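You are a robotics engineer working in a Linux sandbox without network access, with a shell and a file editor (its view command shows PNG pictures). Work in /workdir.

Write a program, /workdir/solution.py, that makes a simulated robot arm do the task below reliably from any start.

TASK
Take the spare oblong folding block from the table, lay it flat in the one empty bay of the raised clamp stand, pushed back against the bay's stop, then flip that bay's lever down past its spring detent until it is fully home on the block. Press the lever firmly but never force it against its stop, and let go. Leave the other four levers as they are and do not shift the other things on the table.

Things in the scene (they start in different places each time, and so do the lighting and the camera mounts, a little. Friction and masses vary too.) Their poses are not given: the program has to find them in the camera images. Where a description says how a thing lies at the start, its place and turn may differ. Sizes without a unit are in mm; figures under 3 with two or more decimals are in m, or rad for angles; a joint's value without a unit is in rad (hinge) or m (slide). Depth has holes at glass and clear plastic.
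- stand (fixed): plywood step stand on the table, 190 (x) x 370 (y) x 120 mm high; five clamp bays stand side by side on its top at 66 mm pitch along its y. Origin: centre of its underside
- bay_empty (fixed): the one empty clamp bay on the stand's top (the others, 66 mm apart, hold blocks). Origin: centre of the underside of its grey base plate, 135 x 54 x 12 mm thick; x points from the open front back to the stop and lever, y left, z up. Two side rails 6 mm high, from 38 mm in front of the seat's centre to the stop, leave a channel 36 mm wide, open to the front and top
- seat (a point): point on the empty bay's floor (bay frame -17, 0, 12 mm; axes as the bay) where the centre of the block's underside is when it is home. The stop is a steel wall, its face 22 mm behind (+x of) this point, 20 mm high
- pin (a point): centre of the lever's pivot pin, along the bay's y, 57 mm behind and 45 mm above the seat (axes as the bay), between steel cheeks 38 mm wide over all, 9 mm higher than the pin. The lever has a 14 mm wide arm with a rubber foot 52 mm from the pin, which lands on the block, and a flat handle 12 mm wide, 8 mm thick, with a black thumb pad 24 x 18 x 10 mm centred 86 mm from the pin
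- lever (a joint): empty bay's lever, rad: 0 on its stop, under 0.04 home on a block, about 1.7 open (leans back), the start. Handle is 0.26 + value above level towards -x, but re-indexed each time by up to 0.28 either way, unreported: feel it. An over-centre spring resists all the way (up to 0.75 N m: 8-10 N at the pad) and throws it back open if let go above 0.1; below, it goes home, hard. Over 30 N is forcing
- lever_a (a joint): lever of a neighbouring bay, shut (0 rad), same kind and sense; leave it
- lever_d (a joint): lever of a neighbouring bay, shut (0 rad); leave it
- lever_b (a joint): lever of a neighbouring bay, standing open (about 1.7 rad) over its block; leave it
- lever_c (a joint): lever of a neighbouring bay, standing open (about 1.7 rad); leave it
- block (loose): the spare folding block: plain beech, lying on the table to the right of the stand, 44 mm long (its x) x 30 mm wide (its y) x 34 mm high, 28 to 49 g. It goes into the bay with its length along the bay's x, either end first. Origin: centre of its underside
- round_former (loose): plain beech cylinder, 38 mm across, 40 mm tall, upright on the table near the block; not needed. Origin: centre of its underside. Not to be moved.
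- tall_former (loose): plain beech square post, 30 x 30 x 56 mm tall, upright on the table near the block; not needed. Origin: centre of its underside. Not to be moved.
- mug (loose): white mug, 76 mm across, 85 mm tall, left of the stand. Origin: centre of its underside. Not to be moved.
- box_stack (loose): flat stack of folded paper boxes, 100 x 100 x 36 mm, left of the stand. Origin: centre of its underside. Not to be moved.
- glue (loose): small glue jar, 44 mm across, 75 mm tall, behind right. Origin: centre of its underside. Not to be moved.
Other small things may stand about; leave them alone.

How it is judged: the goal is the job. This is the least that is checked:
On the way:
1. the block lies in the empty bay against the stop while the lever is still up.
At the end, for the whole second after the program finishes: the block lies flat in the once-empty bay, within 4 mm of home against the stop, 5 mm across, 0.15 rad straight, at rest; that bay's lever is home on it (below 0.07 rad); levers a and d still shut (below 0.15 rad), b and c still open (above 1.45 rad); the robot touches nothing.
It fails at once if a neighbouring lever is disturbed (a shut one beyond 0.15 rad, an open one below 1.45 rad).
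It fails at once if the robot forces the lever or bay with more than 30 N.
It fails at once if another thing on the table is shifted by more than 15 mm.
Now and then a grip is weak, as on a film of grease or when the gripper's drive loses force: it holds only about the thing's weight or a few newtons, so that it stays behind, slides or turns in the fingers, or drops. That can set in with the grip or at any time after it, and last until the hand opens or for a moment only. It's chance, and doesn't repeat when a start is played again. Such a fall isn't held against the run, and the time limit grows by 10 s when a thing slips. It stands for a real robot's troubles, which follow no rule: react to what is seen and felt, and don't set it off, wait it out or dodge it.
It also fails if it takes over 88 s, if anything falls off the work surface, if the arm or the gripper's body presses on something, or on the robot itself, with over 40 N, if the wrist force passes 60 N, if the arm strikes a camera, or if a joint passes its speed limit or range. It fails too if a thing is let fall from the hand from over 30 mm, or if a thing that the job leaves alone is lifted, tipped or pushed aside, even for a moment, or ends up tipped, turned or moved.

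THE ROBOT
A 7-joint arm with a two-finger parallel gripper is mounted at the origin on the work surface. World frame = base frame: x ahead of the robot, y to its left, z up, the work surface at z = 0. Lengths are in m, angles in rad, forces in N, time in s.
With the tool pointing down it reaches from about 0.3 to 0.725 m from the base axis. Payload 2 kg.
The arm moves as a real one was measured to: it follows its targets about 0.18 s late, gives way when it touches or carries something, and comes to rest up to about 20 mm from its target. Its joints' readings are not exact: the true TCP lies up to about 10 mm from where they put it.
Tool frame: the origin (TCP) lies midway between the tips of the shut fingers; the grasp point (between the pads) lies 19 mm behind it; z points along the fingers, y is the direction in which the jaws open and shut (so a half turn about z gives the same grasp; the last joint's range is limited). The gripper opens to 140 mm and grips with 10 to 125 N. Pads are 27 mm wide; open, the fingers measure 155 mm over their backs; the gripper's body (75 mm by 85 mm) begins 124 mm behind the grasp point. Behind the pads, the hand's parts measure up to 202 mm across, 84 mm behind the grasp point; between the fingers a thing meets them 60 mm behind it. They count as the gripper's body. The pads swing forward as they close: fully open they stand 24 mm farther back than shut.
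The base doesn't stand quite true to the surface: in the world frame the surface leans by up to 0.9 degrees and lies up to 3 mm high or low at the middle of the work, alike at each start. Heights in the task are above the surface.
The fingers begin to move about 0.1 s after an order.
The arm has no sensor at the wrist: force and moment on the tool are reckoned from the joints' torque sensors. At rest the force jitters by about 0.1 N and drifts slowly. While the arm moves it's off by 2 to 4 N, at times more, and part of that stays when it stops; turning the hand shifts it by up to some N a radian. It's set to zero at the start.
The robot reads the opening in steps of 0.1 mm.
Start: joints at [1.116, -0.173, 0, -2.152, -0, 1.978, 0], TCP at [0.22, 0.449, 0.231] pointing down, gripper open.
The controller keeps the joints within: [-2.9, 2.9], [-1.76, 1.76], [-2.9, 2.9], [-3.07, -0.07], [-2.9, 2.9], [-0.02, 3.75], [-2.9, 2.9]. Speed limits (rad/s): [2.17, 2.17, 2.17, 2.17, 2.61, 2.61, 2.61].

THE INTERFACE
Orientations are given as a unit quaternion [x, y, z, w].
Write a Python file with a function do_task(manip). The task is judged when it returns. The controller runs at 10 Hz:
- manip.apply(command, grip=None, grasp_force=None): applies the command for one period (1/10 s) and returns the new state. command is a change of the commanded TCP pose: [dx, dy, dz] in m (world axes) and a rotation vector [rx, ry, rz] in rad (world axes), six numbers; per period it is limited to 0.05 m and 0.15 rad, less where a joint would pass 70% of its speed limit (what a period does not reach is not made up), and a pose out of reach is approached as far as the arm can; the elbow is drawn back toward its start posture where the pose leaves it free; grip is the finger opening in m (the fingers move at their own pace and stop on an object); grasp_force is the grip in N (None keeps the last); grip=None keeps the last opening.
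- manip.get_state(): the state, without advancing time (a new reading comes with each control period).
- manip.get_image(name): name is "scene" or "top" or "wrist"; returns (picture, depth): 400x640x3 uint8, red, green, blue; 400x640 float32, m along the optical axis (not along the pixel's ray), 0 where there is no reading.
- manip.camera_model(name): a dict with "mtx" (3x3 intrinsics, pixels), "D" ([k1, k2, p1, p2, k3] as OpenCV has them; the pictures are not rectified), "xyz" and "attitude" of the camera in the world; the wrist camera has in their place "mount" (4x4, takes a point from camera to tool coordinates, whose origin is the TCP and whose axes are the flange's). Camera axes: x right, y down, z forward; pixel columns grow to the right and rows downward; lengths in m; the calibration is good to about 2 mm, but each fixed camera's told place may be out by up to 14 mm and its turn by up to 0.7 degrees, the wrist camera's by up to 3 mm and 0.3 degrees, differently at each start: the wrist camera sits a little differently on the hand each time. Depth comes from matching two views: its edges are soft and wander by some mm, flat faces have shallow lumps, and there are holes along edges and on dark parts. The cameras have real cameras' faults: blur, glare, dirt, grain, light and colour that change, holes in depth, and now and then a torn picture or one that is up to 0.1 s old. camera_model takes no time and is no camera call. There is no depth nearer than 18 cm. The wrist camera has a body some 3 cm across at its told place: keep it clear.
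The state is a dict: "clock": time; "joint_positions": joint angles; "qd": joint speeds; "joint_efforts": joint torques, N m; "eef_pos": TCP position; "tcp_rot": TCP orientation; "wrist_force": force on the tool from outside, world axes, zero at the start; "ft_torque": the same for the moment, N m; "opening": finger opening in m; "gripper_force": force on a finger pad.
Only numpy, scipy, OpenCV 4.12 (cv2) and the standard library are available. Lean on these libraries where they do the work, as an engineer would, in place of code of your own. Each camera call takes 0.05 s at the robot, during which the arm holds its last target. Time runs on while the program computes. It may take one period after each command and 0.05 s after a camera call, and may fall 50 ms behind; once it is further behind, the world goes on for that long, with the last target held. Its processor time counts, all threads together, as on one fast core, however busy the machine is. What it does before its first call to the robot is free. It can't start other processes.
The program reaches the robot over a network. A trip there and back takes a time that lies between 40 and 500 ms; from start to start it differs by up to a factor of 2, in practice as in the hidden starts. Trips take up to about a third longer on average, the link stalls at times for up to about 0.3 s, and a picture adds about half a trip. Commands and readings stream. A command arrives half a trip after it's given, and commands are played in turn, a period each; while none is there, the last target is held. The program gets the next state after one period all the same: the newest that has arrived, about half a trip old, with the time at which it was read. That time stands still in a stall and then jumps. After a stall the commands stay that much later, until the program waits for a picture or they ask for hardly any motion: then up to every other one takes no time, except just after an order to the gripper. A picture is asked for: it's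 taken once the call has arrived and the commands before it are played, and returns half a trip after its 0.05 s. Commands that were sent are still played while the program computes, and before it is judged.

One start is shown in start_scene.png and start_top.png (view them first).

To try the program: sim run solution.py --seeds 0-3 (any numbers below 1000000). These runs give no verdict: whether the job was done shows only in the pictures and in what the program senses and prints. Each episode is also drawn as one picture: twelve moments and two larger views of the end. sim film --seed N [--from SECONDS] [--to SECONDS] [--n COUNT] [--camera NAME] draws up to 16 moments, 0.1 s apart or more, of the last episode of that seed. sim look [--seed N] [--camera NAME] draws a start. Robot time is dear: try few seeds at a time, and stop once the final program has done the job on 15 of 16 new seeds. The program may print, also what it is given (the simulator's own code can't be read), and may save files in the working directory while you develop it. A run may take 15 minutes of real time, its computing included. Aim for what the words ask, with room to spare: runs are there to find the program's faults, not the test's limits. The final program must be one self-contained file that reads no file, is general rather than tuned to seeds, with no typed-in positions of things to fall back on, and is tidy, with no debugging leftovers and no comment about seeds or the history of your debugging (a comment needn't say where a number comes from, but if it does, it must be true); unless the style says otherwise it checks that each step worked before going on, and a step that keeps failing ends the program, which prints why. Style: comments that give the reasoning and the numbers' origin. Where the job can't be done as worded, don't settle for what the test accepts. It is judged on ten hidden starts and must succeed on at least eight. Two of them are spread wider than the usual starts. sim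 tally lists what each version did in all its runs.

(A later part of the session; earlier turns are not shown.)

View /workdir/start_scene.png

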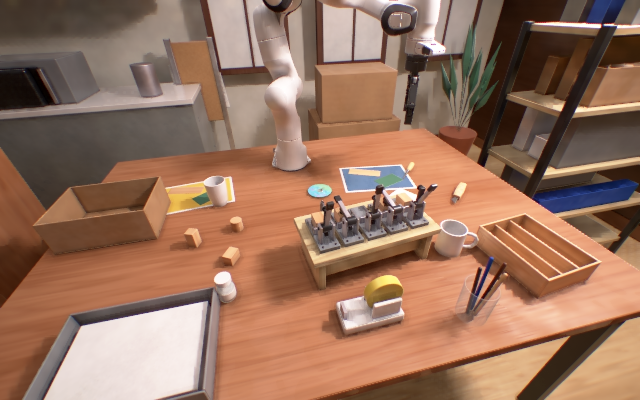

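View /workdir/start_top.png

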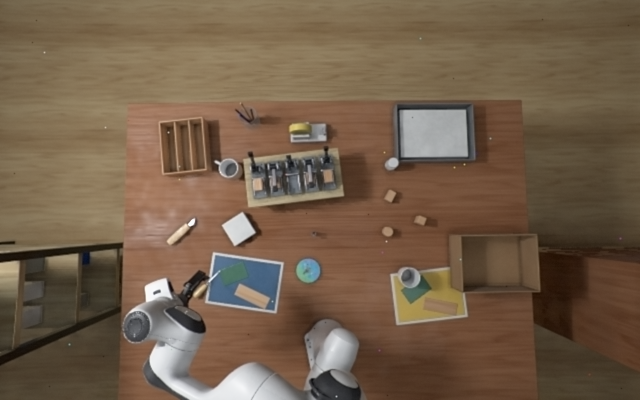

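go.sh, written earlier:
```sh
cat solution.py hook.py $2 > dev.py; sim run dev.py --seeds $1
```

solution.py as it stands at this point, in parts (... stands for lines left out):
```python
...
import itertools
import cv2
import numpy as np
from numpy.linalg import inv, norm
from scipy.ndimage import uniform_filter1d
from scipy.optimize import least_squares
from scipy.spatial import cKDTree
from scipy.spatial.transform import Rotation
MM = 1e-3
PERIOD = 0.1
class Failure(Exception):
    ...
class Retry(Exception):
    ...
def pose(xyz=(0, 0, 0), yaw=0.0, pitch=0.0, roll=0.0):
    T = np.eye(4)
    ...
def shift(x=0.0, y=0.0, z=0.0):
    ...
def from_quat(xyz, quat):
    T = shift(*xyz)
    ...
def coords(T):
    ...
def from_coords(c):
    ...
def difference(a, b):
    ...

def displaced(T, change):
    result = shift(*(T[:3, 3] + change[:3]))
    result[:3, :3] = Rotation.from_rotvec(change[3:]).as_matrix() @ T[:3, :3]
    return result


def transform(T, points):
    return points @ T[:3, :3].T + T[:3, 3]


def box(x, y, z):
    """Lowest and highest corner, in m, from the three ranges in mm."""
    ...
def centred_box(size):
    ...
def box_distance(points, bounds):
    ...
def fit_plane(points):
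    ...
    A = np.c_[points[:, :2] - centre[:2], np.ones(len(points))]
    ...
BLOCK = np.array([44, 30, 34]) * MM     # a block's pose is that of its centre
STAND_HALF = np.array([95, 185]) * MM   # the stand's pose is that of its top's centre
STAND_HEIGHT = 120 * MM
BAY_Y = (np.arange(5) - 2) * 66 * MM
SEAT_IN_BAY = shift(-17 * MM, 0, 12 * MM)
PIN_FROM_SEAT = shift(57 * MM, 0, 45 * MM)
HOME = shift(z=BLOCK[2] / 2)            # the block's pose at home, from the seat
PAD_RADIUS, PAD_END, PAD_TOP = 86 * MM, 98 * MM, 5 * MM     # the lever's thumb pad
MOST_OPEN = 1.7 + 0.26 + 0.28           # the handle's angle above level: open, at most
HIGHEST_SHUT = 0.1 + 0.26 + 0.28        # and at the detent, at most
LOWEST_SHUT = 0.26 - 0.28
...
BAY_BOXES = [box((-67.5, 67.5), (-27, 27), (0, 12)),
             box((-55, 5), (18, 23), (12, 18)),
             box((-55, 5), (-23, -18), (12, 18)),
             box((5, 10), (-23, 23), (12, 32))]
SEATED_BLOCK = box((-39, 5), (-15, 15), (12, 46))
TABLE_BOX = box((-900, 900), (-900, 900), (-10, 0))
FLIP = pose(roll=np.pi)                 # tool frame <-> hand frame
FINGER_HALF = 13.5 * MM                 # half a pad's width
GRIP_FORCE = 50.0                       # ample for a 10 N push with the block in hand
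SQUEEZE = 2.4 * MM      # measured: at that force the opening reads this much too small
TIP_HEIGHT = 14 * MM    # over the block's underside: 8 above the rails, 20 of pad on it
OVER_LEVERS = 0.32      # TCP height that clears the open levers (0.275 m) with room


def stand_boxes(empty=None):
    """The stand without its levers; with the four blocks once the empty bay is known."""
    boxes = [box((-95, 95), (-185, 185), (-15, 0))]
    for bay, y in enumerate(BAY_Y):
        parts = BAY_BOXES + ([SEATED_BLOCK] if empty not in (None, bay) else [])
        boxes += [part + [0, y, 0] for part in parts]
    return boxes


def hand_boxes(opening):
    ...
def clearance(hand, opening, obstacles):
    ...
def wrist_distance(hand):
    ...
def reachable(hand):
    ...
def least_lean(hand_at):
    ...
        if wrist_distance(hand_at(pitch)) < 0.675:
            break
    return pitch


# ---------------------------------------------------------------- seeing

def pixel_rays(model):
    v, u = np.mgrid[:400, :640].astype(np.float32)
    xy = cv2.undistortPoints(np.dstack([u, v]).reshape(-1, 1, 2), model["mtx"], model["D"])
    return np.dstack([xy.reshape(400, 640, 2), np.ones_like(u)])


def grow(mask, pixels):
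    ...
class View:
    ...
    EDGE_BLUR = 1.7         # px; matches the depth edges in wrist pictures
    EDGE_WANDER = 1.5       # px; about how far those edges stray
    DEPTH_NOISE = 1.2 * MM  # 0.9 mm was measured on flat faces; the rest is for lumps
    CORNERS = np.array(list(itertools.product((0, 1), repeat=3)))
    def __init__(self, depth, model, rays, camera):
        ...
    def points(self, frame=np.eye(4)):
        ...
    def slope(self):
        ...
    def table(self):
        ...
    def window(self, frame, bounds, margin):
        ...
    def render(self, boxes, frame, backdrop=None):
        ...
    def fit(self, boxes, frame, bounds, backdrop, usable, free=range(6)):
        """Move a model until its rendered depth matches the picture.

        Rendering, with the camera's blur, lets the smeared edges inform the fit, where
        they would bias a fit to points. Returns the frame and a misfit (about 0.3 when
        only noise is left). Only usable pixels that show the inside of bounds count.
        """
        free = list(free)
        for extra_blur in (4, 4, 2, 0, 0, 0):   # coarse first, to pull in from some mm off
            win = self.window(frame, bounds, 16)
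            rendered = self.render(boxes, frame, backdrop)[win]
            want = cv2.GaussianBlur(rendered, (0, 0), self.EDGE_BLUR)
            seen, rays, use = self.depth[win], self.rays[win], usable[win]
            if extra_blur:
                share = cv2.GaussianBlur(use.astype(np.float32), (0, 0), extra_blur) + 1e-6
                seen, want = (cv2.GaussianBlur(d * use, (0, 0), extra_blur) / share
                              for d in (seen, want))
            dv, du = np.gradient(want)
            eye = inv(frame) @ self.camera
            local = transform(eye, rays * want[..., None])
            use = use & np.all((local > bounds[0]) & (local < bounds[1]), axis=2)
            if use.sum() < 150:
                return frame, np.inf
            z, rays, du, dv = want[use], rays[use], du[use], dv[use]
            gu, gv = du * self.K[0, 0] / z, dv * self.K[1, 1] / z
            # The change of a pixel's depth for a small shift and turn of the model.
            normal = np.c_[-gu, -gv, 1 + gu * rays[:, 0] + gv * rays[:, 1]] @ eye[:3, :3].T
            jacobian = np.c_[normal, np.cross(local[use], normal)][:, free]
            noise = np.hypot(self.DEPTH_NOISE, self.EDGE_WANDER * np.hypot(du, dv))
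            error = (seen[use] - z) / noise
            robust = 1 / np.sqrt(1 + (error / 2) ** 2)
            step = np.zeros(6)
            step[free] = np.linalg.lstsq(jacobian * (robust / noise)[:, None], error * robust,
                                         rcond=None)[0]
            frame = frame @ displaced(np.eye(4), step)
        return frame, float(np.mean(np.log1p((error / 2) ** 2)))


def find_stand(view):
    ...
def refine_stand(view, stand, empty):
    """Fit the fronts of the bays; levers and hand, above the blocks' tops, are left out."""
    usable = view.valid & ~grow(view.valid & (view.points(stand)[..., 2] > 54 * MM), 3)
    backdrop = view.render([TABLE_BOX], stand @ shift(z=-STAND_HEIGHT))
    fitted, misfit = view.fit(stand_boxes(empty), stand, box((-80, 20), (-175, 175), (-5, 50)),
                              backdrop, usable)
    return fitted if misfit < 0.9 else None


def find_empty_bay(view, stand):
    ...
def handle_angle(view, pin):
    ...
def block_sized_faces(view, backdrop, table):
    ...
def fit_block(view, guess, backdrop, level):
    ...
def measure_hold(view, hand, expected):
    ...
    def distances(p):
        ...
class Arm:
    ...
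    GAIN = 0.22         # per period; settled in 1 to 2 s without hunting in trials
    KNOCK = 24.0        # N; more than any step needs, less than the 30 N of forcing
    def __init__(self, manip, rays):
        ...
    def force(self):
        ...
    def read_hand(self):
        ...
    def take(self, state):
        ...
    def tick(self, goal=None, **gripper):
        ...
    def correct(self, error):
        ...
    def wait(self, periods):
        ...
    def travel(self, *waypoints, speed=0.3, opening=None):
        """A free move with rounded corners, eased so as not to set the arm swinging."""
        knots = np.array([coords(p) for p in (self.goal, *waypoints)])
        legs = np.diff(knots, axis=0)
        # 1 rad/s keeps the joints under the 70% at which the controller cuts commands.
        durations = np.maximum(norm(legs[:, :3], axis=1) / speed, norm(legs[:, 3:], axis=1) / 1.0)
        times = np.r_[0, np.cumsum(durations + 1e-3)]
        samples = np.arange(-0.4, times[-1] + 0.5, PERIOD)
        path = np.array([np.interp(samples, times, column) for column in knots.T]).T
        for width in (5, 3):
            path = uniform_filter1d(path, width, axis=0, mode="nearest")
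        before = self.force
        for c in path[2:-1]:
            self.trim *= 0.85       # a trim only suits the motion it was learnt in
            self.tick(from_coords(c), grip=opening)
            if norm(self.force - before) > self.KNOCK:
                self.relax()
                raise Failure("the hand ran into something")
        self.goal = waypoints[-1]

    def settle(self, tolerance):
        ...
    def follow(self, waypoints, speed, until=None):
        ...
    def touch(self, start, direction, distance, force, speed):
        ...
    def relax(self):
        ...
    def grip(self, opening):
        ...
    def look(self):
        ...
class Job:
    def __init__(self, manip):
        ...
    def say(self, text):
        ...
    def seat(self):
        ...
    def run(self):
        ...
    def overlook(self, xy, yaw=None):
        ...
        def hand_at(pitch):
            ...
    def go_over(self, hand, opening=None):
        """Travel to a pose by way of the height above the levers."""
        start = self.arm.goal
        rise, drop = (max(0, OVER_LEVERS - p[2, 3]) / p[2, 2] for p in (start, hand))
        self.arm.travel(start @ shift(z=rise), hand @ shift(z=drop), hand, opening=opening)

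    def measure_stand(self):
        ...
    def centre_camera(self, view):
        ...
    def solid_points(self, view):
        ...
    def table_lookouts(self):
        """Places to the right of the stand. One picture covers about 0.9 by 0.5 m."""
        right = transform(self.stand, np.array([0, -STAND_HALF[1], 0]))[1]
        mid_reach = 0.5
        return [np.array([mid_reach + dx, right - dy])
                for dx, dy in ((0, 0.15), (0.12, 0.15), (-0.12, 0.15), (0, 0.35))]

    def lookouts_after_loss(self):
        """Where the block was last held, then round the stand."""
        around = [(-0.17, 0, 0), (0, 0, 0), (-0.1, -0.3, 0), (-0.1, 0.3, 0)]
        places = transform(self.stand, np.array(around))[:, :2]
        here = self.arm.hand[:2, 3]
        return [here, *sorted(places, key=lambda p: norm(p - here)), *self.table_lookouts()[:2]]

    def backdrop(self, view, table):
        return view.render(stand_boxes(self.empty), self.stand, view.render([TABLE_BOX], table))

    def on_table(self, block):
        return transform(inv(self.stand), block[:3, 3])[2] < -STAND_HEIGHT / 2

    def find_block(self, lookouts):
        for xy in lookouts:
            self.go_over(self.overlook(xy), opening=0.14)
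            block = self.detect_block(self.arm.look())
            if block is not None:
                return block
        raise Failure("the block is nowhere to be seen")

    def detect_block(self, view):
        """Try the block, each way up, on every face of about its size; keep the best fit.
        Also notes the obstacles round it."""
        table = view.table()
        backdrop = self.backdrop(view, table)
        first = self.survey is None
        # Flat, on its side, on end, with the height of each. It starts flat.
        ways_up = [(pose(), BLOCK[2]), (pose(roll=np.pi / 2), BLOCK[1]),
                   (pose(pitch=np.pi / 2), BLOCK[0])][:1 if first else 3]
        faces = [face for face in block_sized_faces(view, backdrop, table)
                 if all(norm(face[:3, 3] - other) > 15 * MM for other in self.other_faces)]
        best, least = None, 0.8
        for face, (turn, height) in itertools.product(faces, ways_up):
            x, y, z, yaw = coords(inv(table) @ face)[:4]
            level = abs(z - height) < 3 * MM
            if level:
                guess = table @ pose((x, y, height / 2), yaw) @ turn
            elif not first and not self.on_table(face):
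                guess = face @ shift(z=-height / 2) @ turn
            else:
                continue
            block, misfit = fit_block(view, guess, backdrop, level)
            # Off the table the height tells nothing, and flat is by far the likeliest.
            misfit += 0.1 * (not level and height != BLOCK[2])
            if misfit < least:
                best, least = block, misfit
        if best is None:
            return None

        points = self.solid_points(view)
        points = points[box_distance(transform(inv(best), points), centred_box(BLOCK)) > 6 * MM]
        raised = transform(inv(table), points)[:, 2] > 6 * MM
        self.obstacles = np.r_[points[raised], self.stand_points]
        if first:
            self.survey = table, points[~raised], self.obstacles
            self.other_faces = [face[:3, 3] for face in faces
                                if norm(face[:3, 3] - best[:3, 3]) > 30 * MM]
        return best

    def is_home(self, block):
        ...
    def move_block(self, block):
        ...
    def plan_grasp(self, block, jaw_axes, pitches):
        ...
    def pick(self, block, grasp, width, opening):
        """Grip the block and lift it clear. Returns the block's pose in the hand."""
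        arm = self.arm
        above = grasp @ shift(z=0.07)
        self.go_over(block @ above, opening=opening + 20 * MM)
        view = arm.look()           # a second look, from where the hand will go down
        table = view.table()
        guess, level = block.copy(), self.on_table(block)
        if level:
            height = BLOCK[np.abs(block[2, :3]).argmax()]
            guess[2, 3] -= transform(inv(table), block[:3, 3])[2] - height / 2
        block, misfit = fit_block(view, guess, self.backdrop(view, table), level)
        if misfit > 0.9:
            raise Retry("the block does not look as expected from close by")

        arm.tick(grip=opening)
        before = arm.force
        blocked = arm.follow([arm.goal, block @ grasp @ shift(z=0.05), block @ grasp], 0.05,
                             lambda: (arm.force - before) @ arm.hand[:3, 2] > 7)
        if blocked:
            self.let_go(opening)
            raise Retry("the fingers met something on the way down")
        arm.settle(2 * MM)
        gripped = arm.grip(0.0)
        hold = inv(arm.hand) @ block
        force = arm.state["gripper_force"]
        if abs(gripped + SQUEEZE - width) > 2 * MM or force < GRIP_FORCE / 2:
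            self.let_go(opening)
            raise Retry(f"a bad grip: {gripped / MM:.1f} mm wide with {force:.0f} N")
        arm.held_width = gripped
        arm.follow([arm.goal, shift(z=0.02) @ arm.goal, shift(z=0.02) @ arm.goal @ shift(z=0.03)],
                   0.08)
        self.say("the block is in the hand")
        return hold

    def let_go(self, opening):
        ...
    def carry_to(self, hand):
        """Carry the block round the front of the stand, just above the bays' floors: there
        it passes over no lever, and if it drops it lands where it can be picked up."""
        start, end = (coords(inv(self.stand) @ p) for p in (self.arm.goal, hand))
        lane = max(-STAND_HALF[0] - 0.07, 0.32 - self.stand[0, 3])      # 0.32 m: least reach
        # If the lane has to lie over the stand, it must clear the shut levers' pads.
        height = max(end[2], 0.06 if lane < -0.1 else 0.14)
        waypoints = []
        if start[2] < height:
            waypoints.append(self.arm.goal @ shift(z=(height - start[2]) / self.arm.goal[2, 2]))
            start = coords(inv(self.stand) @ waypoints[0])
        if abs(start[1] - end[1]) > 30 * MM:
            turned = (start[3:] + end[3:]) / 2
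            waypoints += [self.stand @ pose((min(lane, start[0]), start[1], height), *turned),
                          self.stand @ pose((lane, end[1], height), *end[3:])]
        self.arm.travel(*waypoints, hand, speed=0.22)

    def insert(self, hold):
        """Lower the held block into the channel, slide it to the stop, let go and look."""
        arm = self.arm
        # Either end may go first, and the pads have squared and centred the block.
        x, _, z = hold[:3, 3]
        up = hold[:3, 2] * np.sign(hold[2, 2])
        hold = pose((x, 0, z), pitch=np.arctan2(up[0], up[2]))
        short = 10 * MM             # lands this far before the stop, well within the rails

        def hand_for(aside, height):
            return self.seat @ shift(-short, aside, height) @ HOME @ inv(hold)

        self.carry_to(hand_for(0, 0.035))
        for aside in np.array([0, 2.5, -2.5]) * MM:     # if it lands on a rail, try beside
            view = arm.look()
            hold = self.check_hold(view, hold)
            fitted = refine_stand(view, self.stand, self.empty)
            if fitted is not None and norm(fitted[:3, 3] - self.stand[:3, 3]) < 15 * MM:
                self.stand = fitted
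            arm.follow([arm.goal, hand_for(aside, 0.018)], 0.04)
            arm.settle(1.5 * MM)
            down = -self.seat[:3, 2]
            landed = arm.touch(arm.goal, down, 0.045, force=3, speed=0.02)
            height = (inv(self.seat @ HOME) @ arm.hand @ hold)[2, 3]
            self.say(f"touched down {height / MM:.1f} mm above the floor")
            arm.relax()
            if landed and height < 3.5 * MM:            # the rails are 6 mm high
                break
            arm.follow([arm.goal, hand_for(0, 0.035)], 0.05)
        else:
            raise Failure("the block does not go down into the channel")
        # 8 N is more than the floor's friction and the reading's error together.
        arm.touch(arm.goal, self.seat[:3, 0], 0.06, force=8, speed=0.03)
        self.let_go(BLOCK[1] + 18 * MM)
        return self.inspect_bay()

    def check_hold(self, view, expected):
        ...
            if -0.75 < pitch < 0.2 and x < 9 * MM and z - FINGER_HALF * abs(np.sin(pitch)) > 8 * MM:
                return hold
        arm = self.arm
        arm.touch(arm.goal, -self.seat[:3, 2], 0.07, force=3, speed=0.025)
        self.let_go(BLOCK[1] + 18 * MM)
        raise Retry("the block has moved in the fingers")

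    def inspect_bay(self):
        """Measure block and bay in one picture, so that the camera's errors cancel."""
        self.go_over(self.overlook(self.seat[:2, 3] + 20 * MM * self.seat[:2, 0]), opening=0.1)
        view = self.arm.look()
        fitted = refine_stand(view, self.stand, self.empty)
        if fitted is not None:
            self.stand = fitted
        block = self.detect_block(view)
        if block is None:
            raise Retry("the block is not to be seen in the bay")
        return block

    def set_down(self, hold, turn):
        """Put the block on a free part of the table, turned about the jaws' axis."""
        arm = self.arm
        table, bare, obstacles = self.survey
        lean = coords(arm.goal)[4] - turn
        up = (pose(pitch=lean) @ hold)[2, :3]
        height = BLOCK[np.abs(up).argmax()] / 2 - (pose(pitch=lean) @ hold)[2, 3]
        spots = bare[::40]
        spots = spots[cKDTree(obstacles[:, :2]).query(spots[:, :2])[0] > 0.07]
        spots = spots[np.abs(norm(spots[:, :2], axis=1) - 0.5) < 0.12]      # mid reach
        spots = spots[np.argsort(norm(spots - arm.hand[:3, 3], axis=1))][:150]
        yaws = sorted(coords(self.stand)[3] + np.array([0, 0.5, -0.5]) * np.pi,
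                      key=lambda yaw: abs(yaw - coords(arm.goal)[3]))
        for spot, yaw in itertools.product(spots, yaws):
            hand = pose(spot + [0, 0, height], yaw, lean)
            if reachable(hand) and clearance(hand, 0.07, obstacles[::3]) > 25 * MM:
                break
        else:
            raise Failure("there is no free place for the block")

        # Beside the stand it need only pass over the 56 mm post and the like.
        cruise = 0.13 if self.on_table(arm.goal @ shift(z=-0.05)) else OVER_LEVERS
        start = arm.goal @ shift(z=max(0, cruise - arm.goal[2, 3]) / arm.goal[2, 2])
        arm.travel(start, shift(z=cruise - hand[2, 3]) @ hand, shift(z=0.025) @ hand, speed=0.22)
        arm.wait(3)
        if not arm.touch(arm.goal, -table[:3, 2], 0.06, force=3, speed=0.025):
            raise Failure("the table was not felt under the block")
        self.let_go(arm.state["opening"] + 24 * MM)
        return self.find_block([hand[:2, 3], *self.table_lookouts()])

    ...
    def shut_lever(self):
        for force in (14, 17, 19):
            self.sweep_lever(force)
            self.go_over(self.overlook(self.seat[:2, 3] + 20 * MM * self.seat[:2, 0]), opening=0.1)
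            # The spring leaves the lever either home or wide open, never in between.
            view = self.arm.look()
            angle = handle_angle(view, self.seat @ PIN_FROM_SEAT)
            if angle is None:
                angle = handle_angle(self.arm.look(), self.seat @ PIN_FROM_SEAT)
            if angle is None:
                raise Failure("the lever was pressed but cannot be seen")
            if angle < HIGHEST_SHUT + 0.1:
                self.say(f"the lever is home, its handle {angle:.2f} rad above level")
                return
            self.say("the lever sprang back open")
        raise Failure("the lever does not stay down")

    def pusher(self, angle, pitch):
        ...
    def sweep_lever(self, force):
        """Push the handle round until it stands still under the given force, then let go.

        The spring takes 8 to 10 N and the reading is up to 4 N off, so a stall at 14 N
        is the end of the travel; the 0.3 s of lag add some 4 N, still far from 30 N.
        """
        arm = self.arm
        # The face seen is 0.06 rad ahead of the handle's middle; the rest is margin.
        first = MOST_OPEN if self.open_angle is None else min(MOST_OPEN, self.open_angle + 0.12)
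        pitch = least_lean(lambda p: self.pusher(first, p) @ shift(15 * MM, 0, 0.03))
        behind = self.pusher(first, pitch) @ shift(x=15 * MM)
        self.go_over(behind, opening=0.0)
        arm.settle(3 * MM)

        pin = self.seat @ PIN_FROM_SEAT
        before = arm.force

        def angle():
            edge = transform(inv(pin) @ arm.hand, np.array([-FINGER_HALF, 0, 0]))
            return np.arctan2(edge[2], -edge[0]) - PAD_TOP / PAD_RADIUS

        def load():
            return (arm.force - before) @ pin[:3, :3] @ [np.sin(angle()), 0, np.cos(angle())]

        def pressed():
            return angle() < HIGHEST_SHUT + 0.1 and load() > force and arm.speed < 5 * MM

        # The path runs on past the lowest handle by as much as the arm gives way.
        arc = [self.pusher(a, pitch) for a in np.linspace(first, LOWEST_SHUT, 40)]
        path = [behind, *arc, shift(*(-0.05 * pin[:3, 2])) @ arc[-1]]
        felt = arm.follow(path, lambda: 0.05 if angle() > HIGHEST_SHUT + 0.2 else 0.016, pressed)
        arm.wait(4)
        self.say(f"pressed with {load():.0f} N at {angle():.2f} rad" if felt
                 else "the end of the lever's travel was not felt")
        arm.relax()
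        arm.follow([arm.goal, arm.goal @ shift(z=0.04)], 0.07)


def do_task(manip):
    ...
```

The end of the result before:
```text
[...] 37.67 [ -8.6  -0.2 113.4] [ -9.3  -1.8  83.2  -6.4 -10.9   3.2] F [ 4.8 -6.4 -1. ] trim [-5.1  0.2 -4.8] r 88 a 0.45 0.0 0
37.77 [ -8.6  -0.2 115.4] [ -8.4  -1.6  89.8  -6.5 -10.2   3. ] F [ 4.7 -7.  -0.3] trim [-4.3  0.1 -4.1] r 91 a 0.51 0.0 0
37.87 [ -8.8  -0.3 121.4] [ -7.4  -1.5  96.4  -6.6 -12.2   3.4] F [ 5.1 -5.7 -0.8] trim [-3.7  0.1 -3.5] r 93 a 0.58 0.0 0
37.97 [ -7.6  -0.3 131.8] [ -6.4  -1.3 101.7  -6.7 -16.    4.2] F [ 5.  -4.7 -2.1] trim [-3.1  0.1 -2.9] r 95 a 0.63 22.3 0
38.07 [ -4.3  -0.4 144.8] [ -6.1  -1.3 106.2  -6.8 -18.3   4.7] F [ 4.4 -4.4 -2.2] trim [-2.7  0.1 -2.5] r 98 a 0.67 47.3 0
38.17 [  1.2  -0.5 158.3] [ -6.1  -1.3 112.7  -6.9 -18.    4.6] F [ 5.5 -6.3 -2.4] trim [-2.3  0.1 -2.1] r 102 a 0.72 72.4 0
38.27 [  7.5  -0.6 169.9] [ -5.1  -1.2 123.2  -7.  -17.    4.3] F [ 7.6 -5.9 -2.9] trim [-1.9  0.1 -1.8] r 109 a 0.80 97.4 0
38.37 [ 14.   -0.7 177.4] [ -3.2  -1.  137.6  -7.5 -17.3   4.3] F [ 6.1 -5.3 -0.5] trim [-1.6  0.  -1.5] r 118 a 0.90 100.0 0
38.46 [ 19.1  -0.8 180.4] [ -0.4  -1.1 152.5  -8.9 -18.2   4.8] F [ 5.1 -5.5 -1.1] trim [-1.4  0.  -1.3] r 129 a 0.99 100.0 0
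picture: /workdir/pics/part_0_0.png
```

```bash
cd /workdir; cat > ed.py <<'E'
def edit(pairs,f='solution.py'):
    s=open(f).read()
    for a,b in pairs:
        assert s.count(a)==1,(s.count(a),a)
        s=s.replace(a,b)
    open(f,'w').write(s)
E
python3 - <<'E'
from ed import edit
edit([
("""            self.tick(from_coords(c), grip=opening)
""","""            high = min(c[2], self.hand[2, 3]) > OVER_LEVERS - 0.03
            self.tick(from_coords(c), grip=opening if high else None)
"""),
("""        \"\"\"A free move with rounded corners, eased so as not to set the arm swinging.\"\"\"
""","""        \"\"\"A free move with rounded corners, eased so as not to set the arm swinging. The
        fingers take up a new opening only above the levers, where they can hit nothing.\"\"\"
"""),
("""        self.goal = waypoints[-1]
""","""        self.tick(waypoints[-1], grip=opening)
"""),
("""        rise, drop = (max(0, OVER_LEVERS - p[2, 3]) / p[2, 2] for p in (start, hand))
        self.arm.travel(start @ shift(z=rise), hand @ shift(z=drop), hand, opening=opening)
""","""        self.arm.travel(raised(start, OVER_LEVERS), raised(hand, OVER_LEVERS), hand, opening=opening)
"""),
("""def transform(T, points):""","""def raised(T, height):
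    \"\"\"The pose lifted straight up to at least this height.\"\"\"
    return shift(z=max(0, height - T[2, 3])) @ T


def transform(T, points):"""),
("""        raised = transform(inv(table), points)[:, 2] > 6 * MM
        self.obstacles = np.r_[points[raised], self.stand_points]
        if first:
            self.survey = table, points[~raised], self.obstacles
""","""        bare = transform(inv(table), points)[:, 2] < 6 * MM
        self.obstacles = np.r_[points[~bare], self.stand_points]
        if first:
            self.survey = table, points[bare], self.obstacles
"""),
("""    \"\"\"Fit the fronts of the bays; levers and hand, above the blocks' tops, are left out.\"\"\"
    usable = view.valid & ~grow(view.valid & (view.points(stand)[..., 2] > 54 * MM), 3)
""","""    \"\"\"Fit the fronts of the bays, or None. Left out are levers and hand, which are above
    the blocks' tops, and whatever lies in the empty bay.\"\"\"
    x, y, z = np.moveaxis(view.points(stand), 2, 0)
    foreign = (z > 54 * MM) | ((np.abs(y - BAY_Y[empty]) < 30 * MM) & (x < 0) & (z > 24 * MM))
    usable = view.valid & ~grow(view.valid & foreign, 3)
"""),
("return fitted if misfit < 0.9 else None","return fitted if misfit < POOR_FIT else None"),
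("""they would bias a fit to points. Returns the frame and a misfit (about 0.3 when
        only noise is left). Only""","""they would bias a fit to points. Returns the frame and a misfit, to be compared with
        POOR_FIT. Only"""),
("""def pixel_rays(model):""","""POOR_FIT = 0.45     # in trials right fits left a misfit near 0.1, other things over 1


def pixel_rays(model):"""),
("""def stand_boxes(empty=None):
    \"\"\"The stand without its levers; with the four blocks once the empty bay is known.\"\"\"""","""def stand_boxes(empty):
    \"\"\"The stand with its bays and their four blocks, without the levers.\"\"\""""),
("if empty not in (None, bay) else","if bay != empty else"),
("best, least = None, 0.8","best, least = None, POOR_FIT"),
("        if misfit > 0.9:\n","        if misfit > POOR_FIT:\n"),
("""            # Off the table the height tells nothing, and flat is by far the likeliest.
            misfit += 0.1 * (not level and height != BLOCK[2])
""","""            if not level:
                # The way up shows less clearly here. Flat is by far the likeliest, unless
                # that would put the block's lower corners inside the stand.
                corners = transform(inv(self.stand) @ block, (View.CORNERS - 0.5) * BLOCK)
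                sunk = -min(box_distance(corners, part).min() for part in stand_boxes(self.empty))
                misfit += 0.04 * (height != BLOCK[2]) + 0.15 * (sunk > 2.5 * MM)
"""),
("""            block = self.detect_block(self.arm.look())
""","""            block = self.detect_block(self.anchored_look())
"""),
("""    def find_block(self, lookouts):""","""    def anchored_look(self):
        \"\"\"A picture whose pose is tied to the stand, if the hand is over it. From above the
        levers the stand seems up to 4 mm from where it is found at close range, and the
        block must be judged against its bay to better than that.\"\"\"
        view = self.arm.look()
        beyond = np.abs(transform(inv(self.stand), self.arm.hand[:3, 3])[:2]) - STAND_HALF
        if beyond.max() < 0.09:
            fitted = refine_stand(view, self.stand, self.empty)
            if fitted is not None:
                view.camera = self.stand @ inv(fitted) @ view.camera
        return view

    def find_block(self, lookouts):"""),
("""        self.go_over(block @ above, opening=opening + 20 * MM)
        view = arm.look()           # a second look""","""        self.go_over(block @ above, opening=opening)
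        view = arm.look()           # a second look"""),
("""        arm.tick(grip=opening)
        before""","""        before"""),
("""        waypoints = []
        if start[2] < height:
            waypoints.append(self.arm.goal @ shift(z=(height - start[2]) / self.arm.goal[2, 2]))
            start = coords(inv(self.stand) @ waypoints[0])
        if abs(start[1] - end[1]) > 30 * MM:
            turned = (start[3:] + end[3:]) / 2
            waypoints += [self.stand @ pose((min(lane, start[0]), start[1], height), *turned),
                          self.stand @ pose((lane, end[1], height), *end[3:])]
        self.arm.travel(*waypoints, hand, speed=0.22)
""","""        waypoints = []
        if norm(start[:2] - end[:2]) > 30 * MM:
            turned = (start[3:] + end[3:]) / 2
            waypoints = [self.stand @ pose((*start[:2], max(start[2], height)), *start[3:]),
                         self.stand @ pose((min(lane, start[0]), start[1], height), *turned),
                         self.stand @ pose((lane, end[1], height), *end[3:]),
                         self.stand @ pose((end[0] - 0.03, end[1], height), *end[3:])]
        self.arm.travel(*waypoints, hand, speed=0.22)
"""),
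("""        short = 10 * MM             # lands this far before the stop, well within the rails
""","""        short = 13 * MM     # it lands this far before the stop, still between the rails
        hover = 24 * MM     # over the floor; clears the rails though a free move ends 6 mm off
"""),
("self.carry_to(hand_for(0, 0.035))","self.carry_to(hand_for(0, hover))"),
("arm.follow([arm.goal, hand_for(aside, 0.018)], 0.04)","arm.follow([arm.goal, hand_for(aside, 0.014)], 0.04)"),
("arm.follow([arm.goal, hand_for(0, 0.035)], 0.05)","arm.follow([arm.goal, hand_for(0, hover)], 0.05)"),
("""        return self.inspect_bay()
""","""        return self.find_block([self.bay_lookout(), *self.lookouts_after_loss()])
"""),
("""    def inspect_bay(self):
        \"\"\"Measure block and bay in one picture, so that the camera's errors cancel.\"\"\"
        self.go_over(self.overlook(self.seat[:2, 3] + 20 * MM * self.seat[:2, 0]), opening=0.1)
        view = self.arm.look()
        fitted = refine_stand(view, self.stand, self.empty)
        if fitted is not None:
            self.stand = fitted
        block = self.detect_block(view)
        if block is None:
            raise Retry("the block is not to be seen in the bay")
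        return block

""",""),
("""    def lookouts_after_loss(self):""","""    def bay_lookout(self):
        return transform(self.seat, np.array([20 * MM, 0, 0]))[:2]

    def lookouts_after_loss(self):"""),
("""            self.go_over(self.overlook(self.seat[:2, 3] + 20 * MM * self.seat[:2, 0]), opening=0.1)
""","""            self.go_over(self.overlook(self.bay_lookout()), opening=0.14)
"""),
("""        start = arm.goal @ shift(z=max(0, cruise - arm.goal[2, 3]) / arm.goal[2, 2])
        arm.travel(start, shift(z=cruise - hand[2, 3]) @ hand, shift(z=0.025) @ hand, speed=0.22)
""","""        arm.travel(raised(arm.goal, cruise), raised(hand, cruise), shift(z=0.025) @ hand, speed=0.22)
"""),
("""        self.go_over(behind, opening=0.0)
""","""        self.go_over(raised(behind, OVER_LEVERS), opening=0.0)
        arm.travel(behind, speed=0.15)      # a move of its own: no corner cut over the pad
"""),
("""        felt = arm.follow(path, lambda: 0.05 if angle() > HIGHEST_SHUT + 0.2 else 0.016, pressed)
""","""        # As the spring's force falls off, the arm's own give speeds the hand up. So the
        # goal slows down well before the detent can come.
        felt = arm.follow(path, lambda: np.interp(angle(), [1.1, 1.6], [0.015, 0.045]), pressed)
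"""),
])
E
bash go.sh 10,11,16,20 2>&1 || true
```

```text
seed 10: ran (42.59 s, 0.97 s of it while the program computed)
  peaks (forces smoothed over 0.04 s; joint_speed as a share of its limit): {'wrist_N': 14.8, 'joint_speed': 0.46}
  printed:
          fit 25 [584.8 -88.8 121.6  40.8  -9.6  -5.5] 0.1
      4.4 s  bay 4 from the right is empty
          fit 1 [ 383.5 -434.8   13.9  315.3    7.7   -3.7] 0.12
          fit 1 [ 386.8 -429.2   12.6  278.4    7.6   -3.9] 0.11
     13.8 s  the block is in the hand
          hold [-1.4  0.   3.8  0.   4.1  0. ] [ 0.8  0.   3.5  0.  -2.   0. ]
          fit 25 [585.7 -85.  122.6  43.8 -13.8  -3.7] 0.11
     21.0 s  touched down 0.2 mm above the floor
          fit 25 [585.7 -89.4 122.8  36.9 -11.   -6.1] 0.12
          fit 1 [564.1 -20.  150.9  44.2 -43.7   7.9] 0.09
          fit 1 [ 564.2  -21.2  152.6   45.   -31.5 1626.5] 0.27
          fit 1 [ 560.2  -20.3  146.   113.9 1514.5   78.5] 0.2
          fit 1 [ 635.2 -218.2  174.  1552.7   88.    -8.5] 1.55
          fit 1 [ 637.1 -218.7  176.3 1503.9   80.2 1522.6] 1.97
          fit 1 [  635.4  -214.7   169.   -247.7  1489.6 -1681.9] 1.22
          fit 1 [ 623.8   50.3  171.9 1661.2  -14.3  -32.7] 1.46
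          fit 1 [ 625.6   50.4  173.8 1665.4   -2.7 1566.9] 1.75
          fit 1 [  624.5    49.    168.8  -687.1  1451.3 -2376.9] 1.22
          fit 1 [ 810.7  122.9  105.9 2107.8 -246.6   -4.1] 0.55
          fit 1 [ 812.5  123.3  107.7 2098.7 -295.8 1586.9] 0.56
          fit 1 [ 806.4  126.3  104.7 2349.   794.1  656.7] 1.01
          fit 1 [ 918.9 -361.8   23.7 2101.5    7.9   -7.4] inf
     26.1 s  the block lies -1.3, -0.2, -0.2 mm from home
     38.3 s  pressed with 15 N at 0.25 rad
     41.2 s  the lever is home, its handle 0.29 rad above level
     41.2 s  done
    d/r_585_-85.pkl open 1.8944787979125977 mount y 11.409790001925794
seed 11: ran (44.2 s, 0.87 s of it while the program computed)
  peaks (forces smoothed over 0.04 s; joint_speed as a share of its limit): {'wrist_N': 16.78, 'joint_speed': 0.39}
  printed:
          fit 25 [557.9 -18.7 124.4  58.8 -12.4   2.7] 0.1
      4.0 s  bay 4 from the right is empty
          fit 1 [ 552.3 -305.2   16.5 1190.4   -1.4    3.2] 0.11
          fit 1 [ 552.4 -300.7   16.6 1208.9   -1.4    3.2] 0.07
     14.9 s  the block is in the hand
          hold [0.1 0.  1.4 0.  0.3 0. ] [2.  0.  2.9 0.  7.3 0. ]
          fit 25 [557.9 -15.1 124.4  61.9 -11.3   5.1] 0.12
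     23.7 s  touched down -0.1 mm above the floor
          fit 25 [558.  -18.1 125.1  57.5 -12.9   2.9] 0.11
          fit 1 [534.8  48.3 153.5  94.7  -7.5  39.1] 0.1
          fit 1 [ 534.9   47.9  155.1   91.2  -12.3 1540. ] 0.19
          fit 1 [ 531.3   48.1  148.8 1766.5 1534.9 1672.8] 0.16
     28.8 s  the block lies -1.8, -1.2, -0.0 mm from home
     40.0 s  pressed with 15 N at 0.24 rad
     42.9 s  the lever is home, its handle 0.30 rad above level
     42.9 s  done
    d/r_557_-15.pkl open 1.8584665060043335 mount y 8.341633411882423
seed 16: ran (39.64 s, 0.91 s of it while the program computed)
  peaks (forces smoothed over 0.04 s; joint_speed as a share of its limit): {'wrist_N': 25.63, 'joint_speed': 0.43}
  printed:
          fit 25 [445.9  24.8 126.9 -39.1 -11.2   1.5] 0.11
      3.6 s  bay 2 from the right is empty
          fit 1 [ 476.4 -221.3   20.  1084.1    0.9    0.3] 0.09
          fit 1 [ 476.5 -215.4   19.5 1065.8    0.9    0.3] 0.08
     13.1 s  the block is in the hand
          hold [  0.3   0.    1.4   0.  151.7   0. ] [  2.4   0.    0.9   0.  147.4   0. ]
          fit 25 [443.9  29.8 126.4 -28.4  -8.3   6.2] 0.12
     20.2 s  touched down -0.1 mm above the floor
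          fit 25 [444.9  24.9 126.2 -35.1  -8.7   0.9] 0.11
          fit 1 [ 423.   -35.9  154.8 3104.    20.6  -34. ] 0.1
          fit 1 [ 423.1  -35.8  156.5 3109.5   16.9 1546.2] 0.2
          fit 1 [  419.6   -35.6   150.   1113.1  1526.4 -2020.4] 0.21
          fit 1 [ 771.8   85.    24.4 1576.5   -7.1 1565.1] 0.38
     25.0 s  the block lies -1.9, -0.1, -0.1 mm from home
     35.5 s  pressed with 17 N at 0.48 rad
     38.3 s  the lever is home, its handle 0.57 rad above level
     38.3 s  done
    d/r_443_29.pkl open 2.1397128105163574 mount y 9.914879096554255
seed 20: ran (45.46 s, 0.85 s of it while the program computed)
  peaks (forces smoothed over 0.04 s; joint_speed as a share of its limit): {'wrist_N': 17.04, 'joint_speed': 0.36}
  printed:
          fit 25 [458.7 -84.3 123.6 -52.5 -13.2  -3. ] 0.11
      4.5 s  bay 5 from the right is empty
          fit 1 [ 520.7 -376.9   16.5  690.2    5.9   -1.7] 0.08
          fit 1 [ 524.9 -371.3   17.   664.4    5.8   -1.8] 0.08
     15.3 s  the block is in the hand
          hold [-0.8  0.   1.3  0.   1.7  0. ] [ 0.   0.   3.3  0.  -9.2  0. ]
          fit 25 [458.8 -79.1 126.2 -50.5 -17.2   0.7] 0.11
     23.5 s  touched down -0.2 mm above the floor
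          fit 25 [459.4 -83.2 126.3 -55.2 -15.1  -0.7] 0.11
          fit 1 [ 445.7   51.7  155.1 3118.9   36.5    8.7] 0.08
          fit 1 [ 445.8   51.4  156.7 3103.2   33.7 1613.6] 0.21
          fit 1 [  442.     51.9   150.3  1156.3  1566.8 -1958.9] 0.15
     28.3 s  the block lies -2.2, -2.0, 0.1 mm from home
     41.2 s  pressed with 16 N at 0.26 rad
     44.1 s  the lever is home, its handle 0.32 rad above level
     44.1 s  done
    d/r_458_-79.pkl open None mount y 9.043423381075963
seed 10 drawn, picture: /workdir/pics/film_15_10.png
seed 11 drawn, picture: /workdir/pics/film_15_11.png
seed 16 drawn, picture: /workdir/pics/film_15_16.png
seed 20 drawn, picture: /workdir/pics/film_15_20.png
4 run
```

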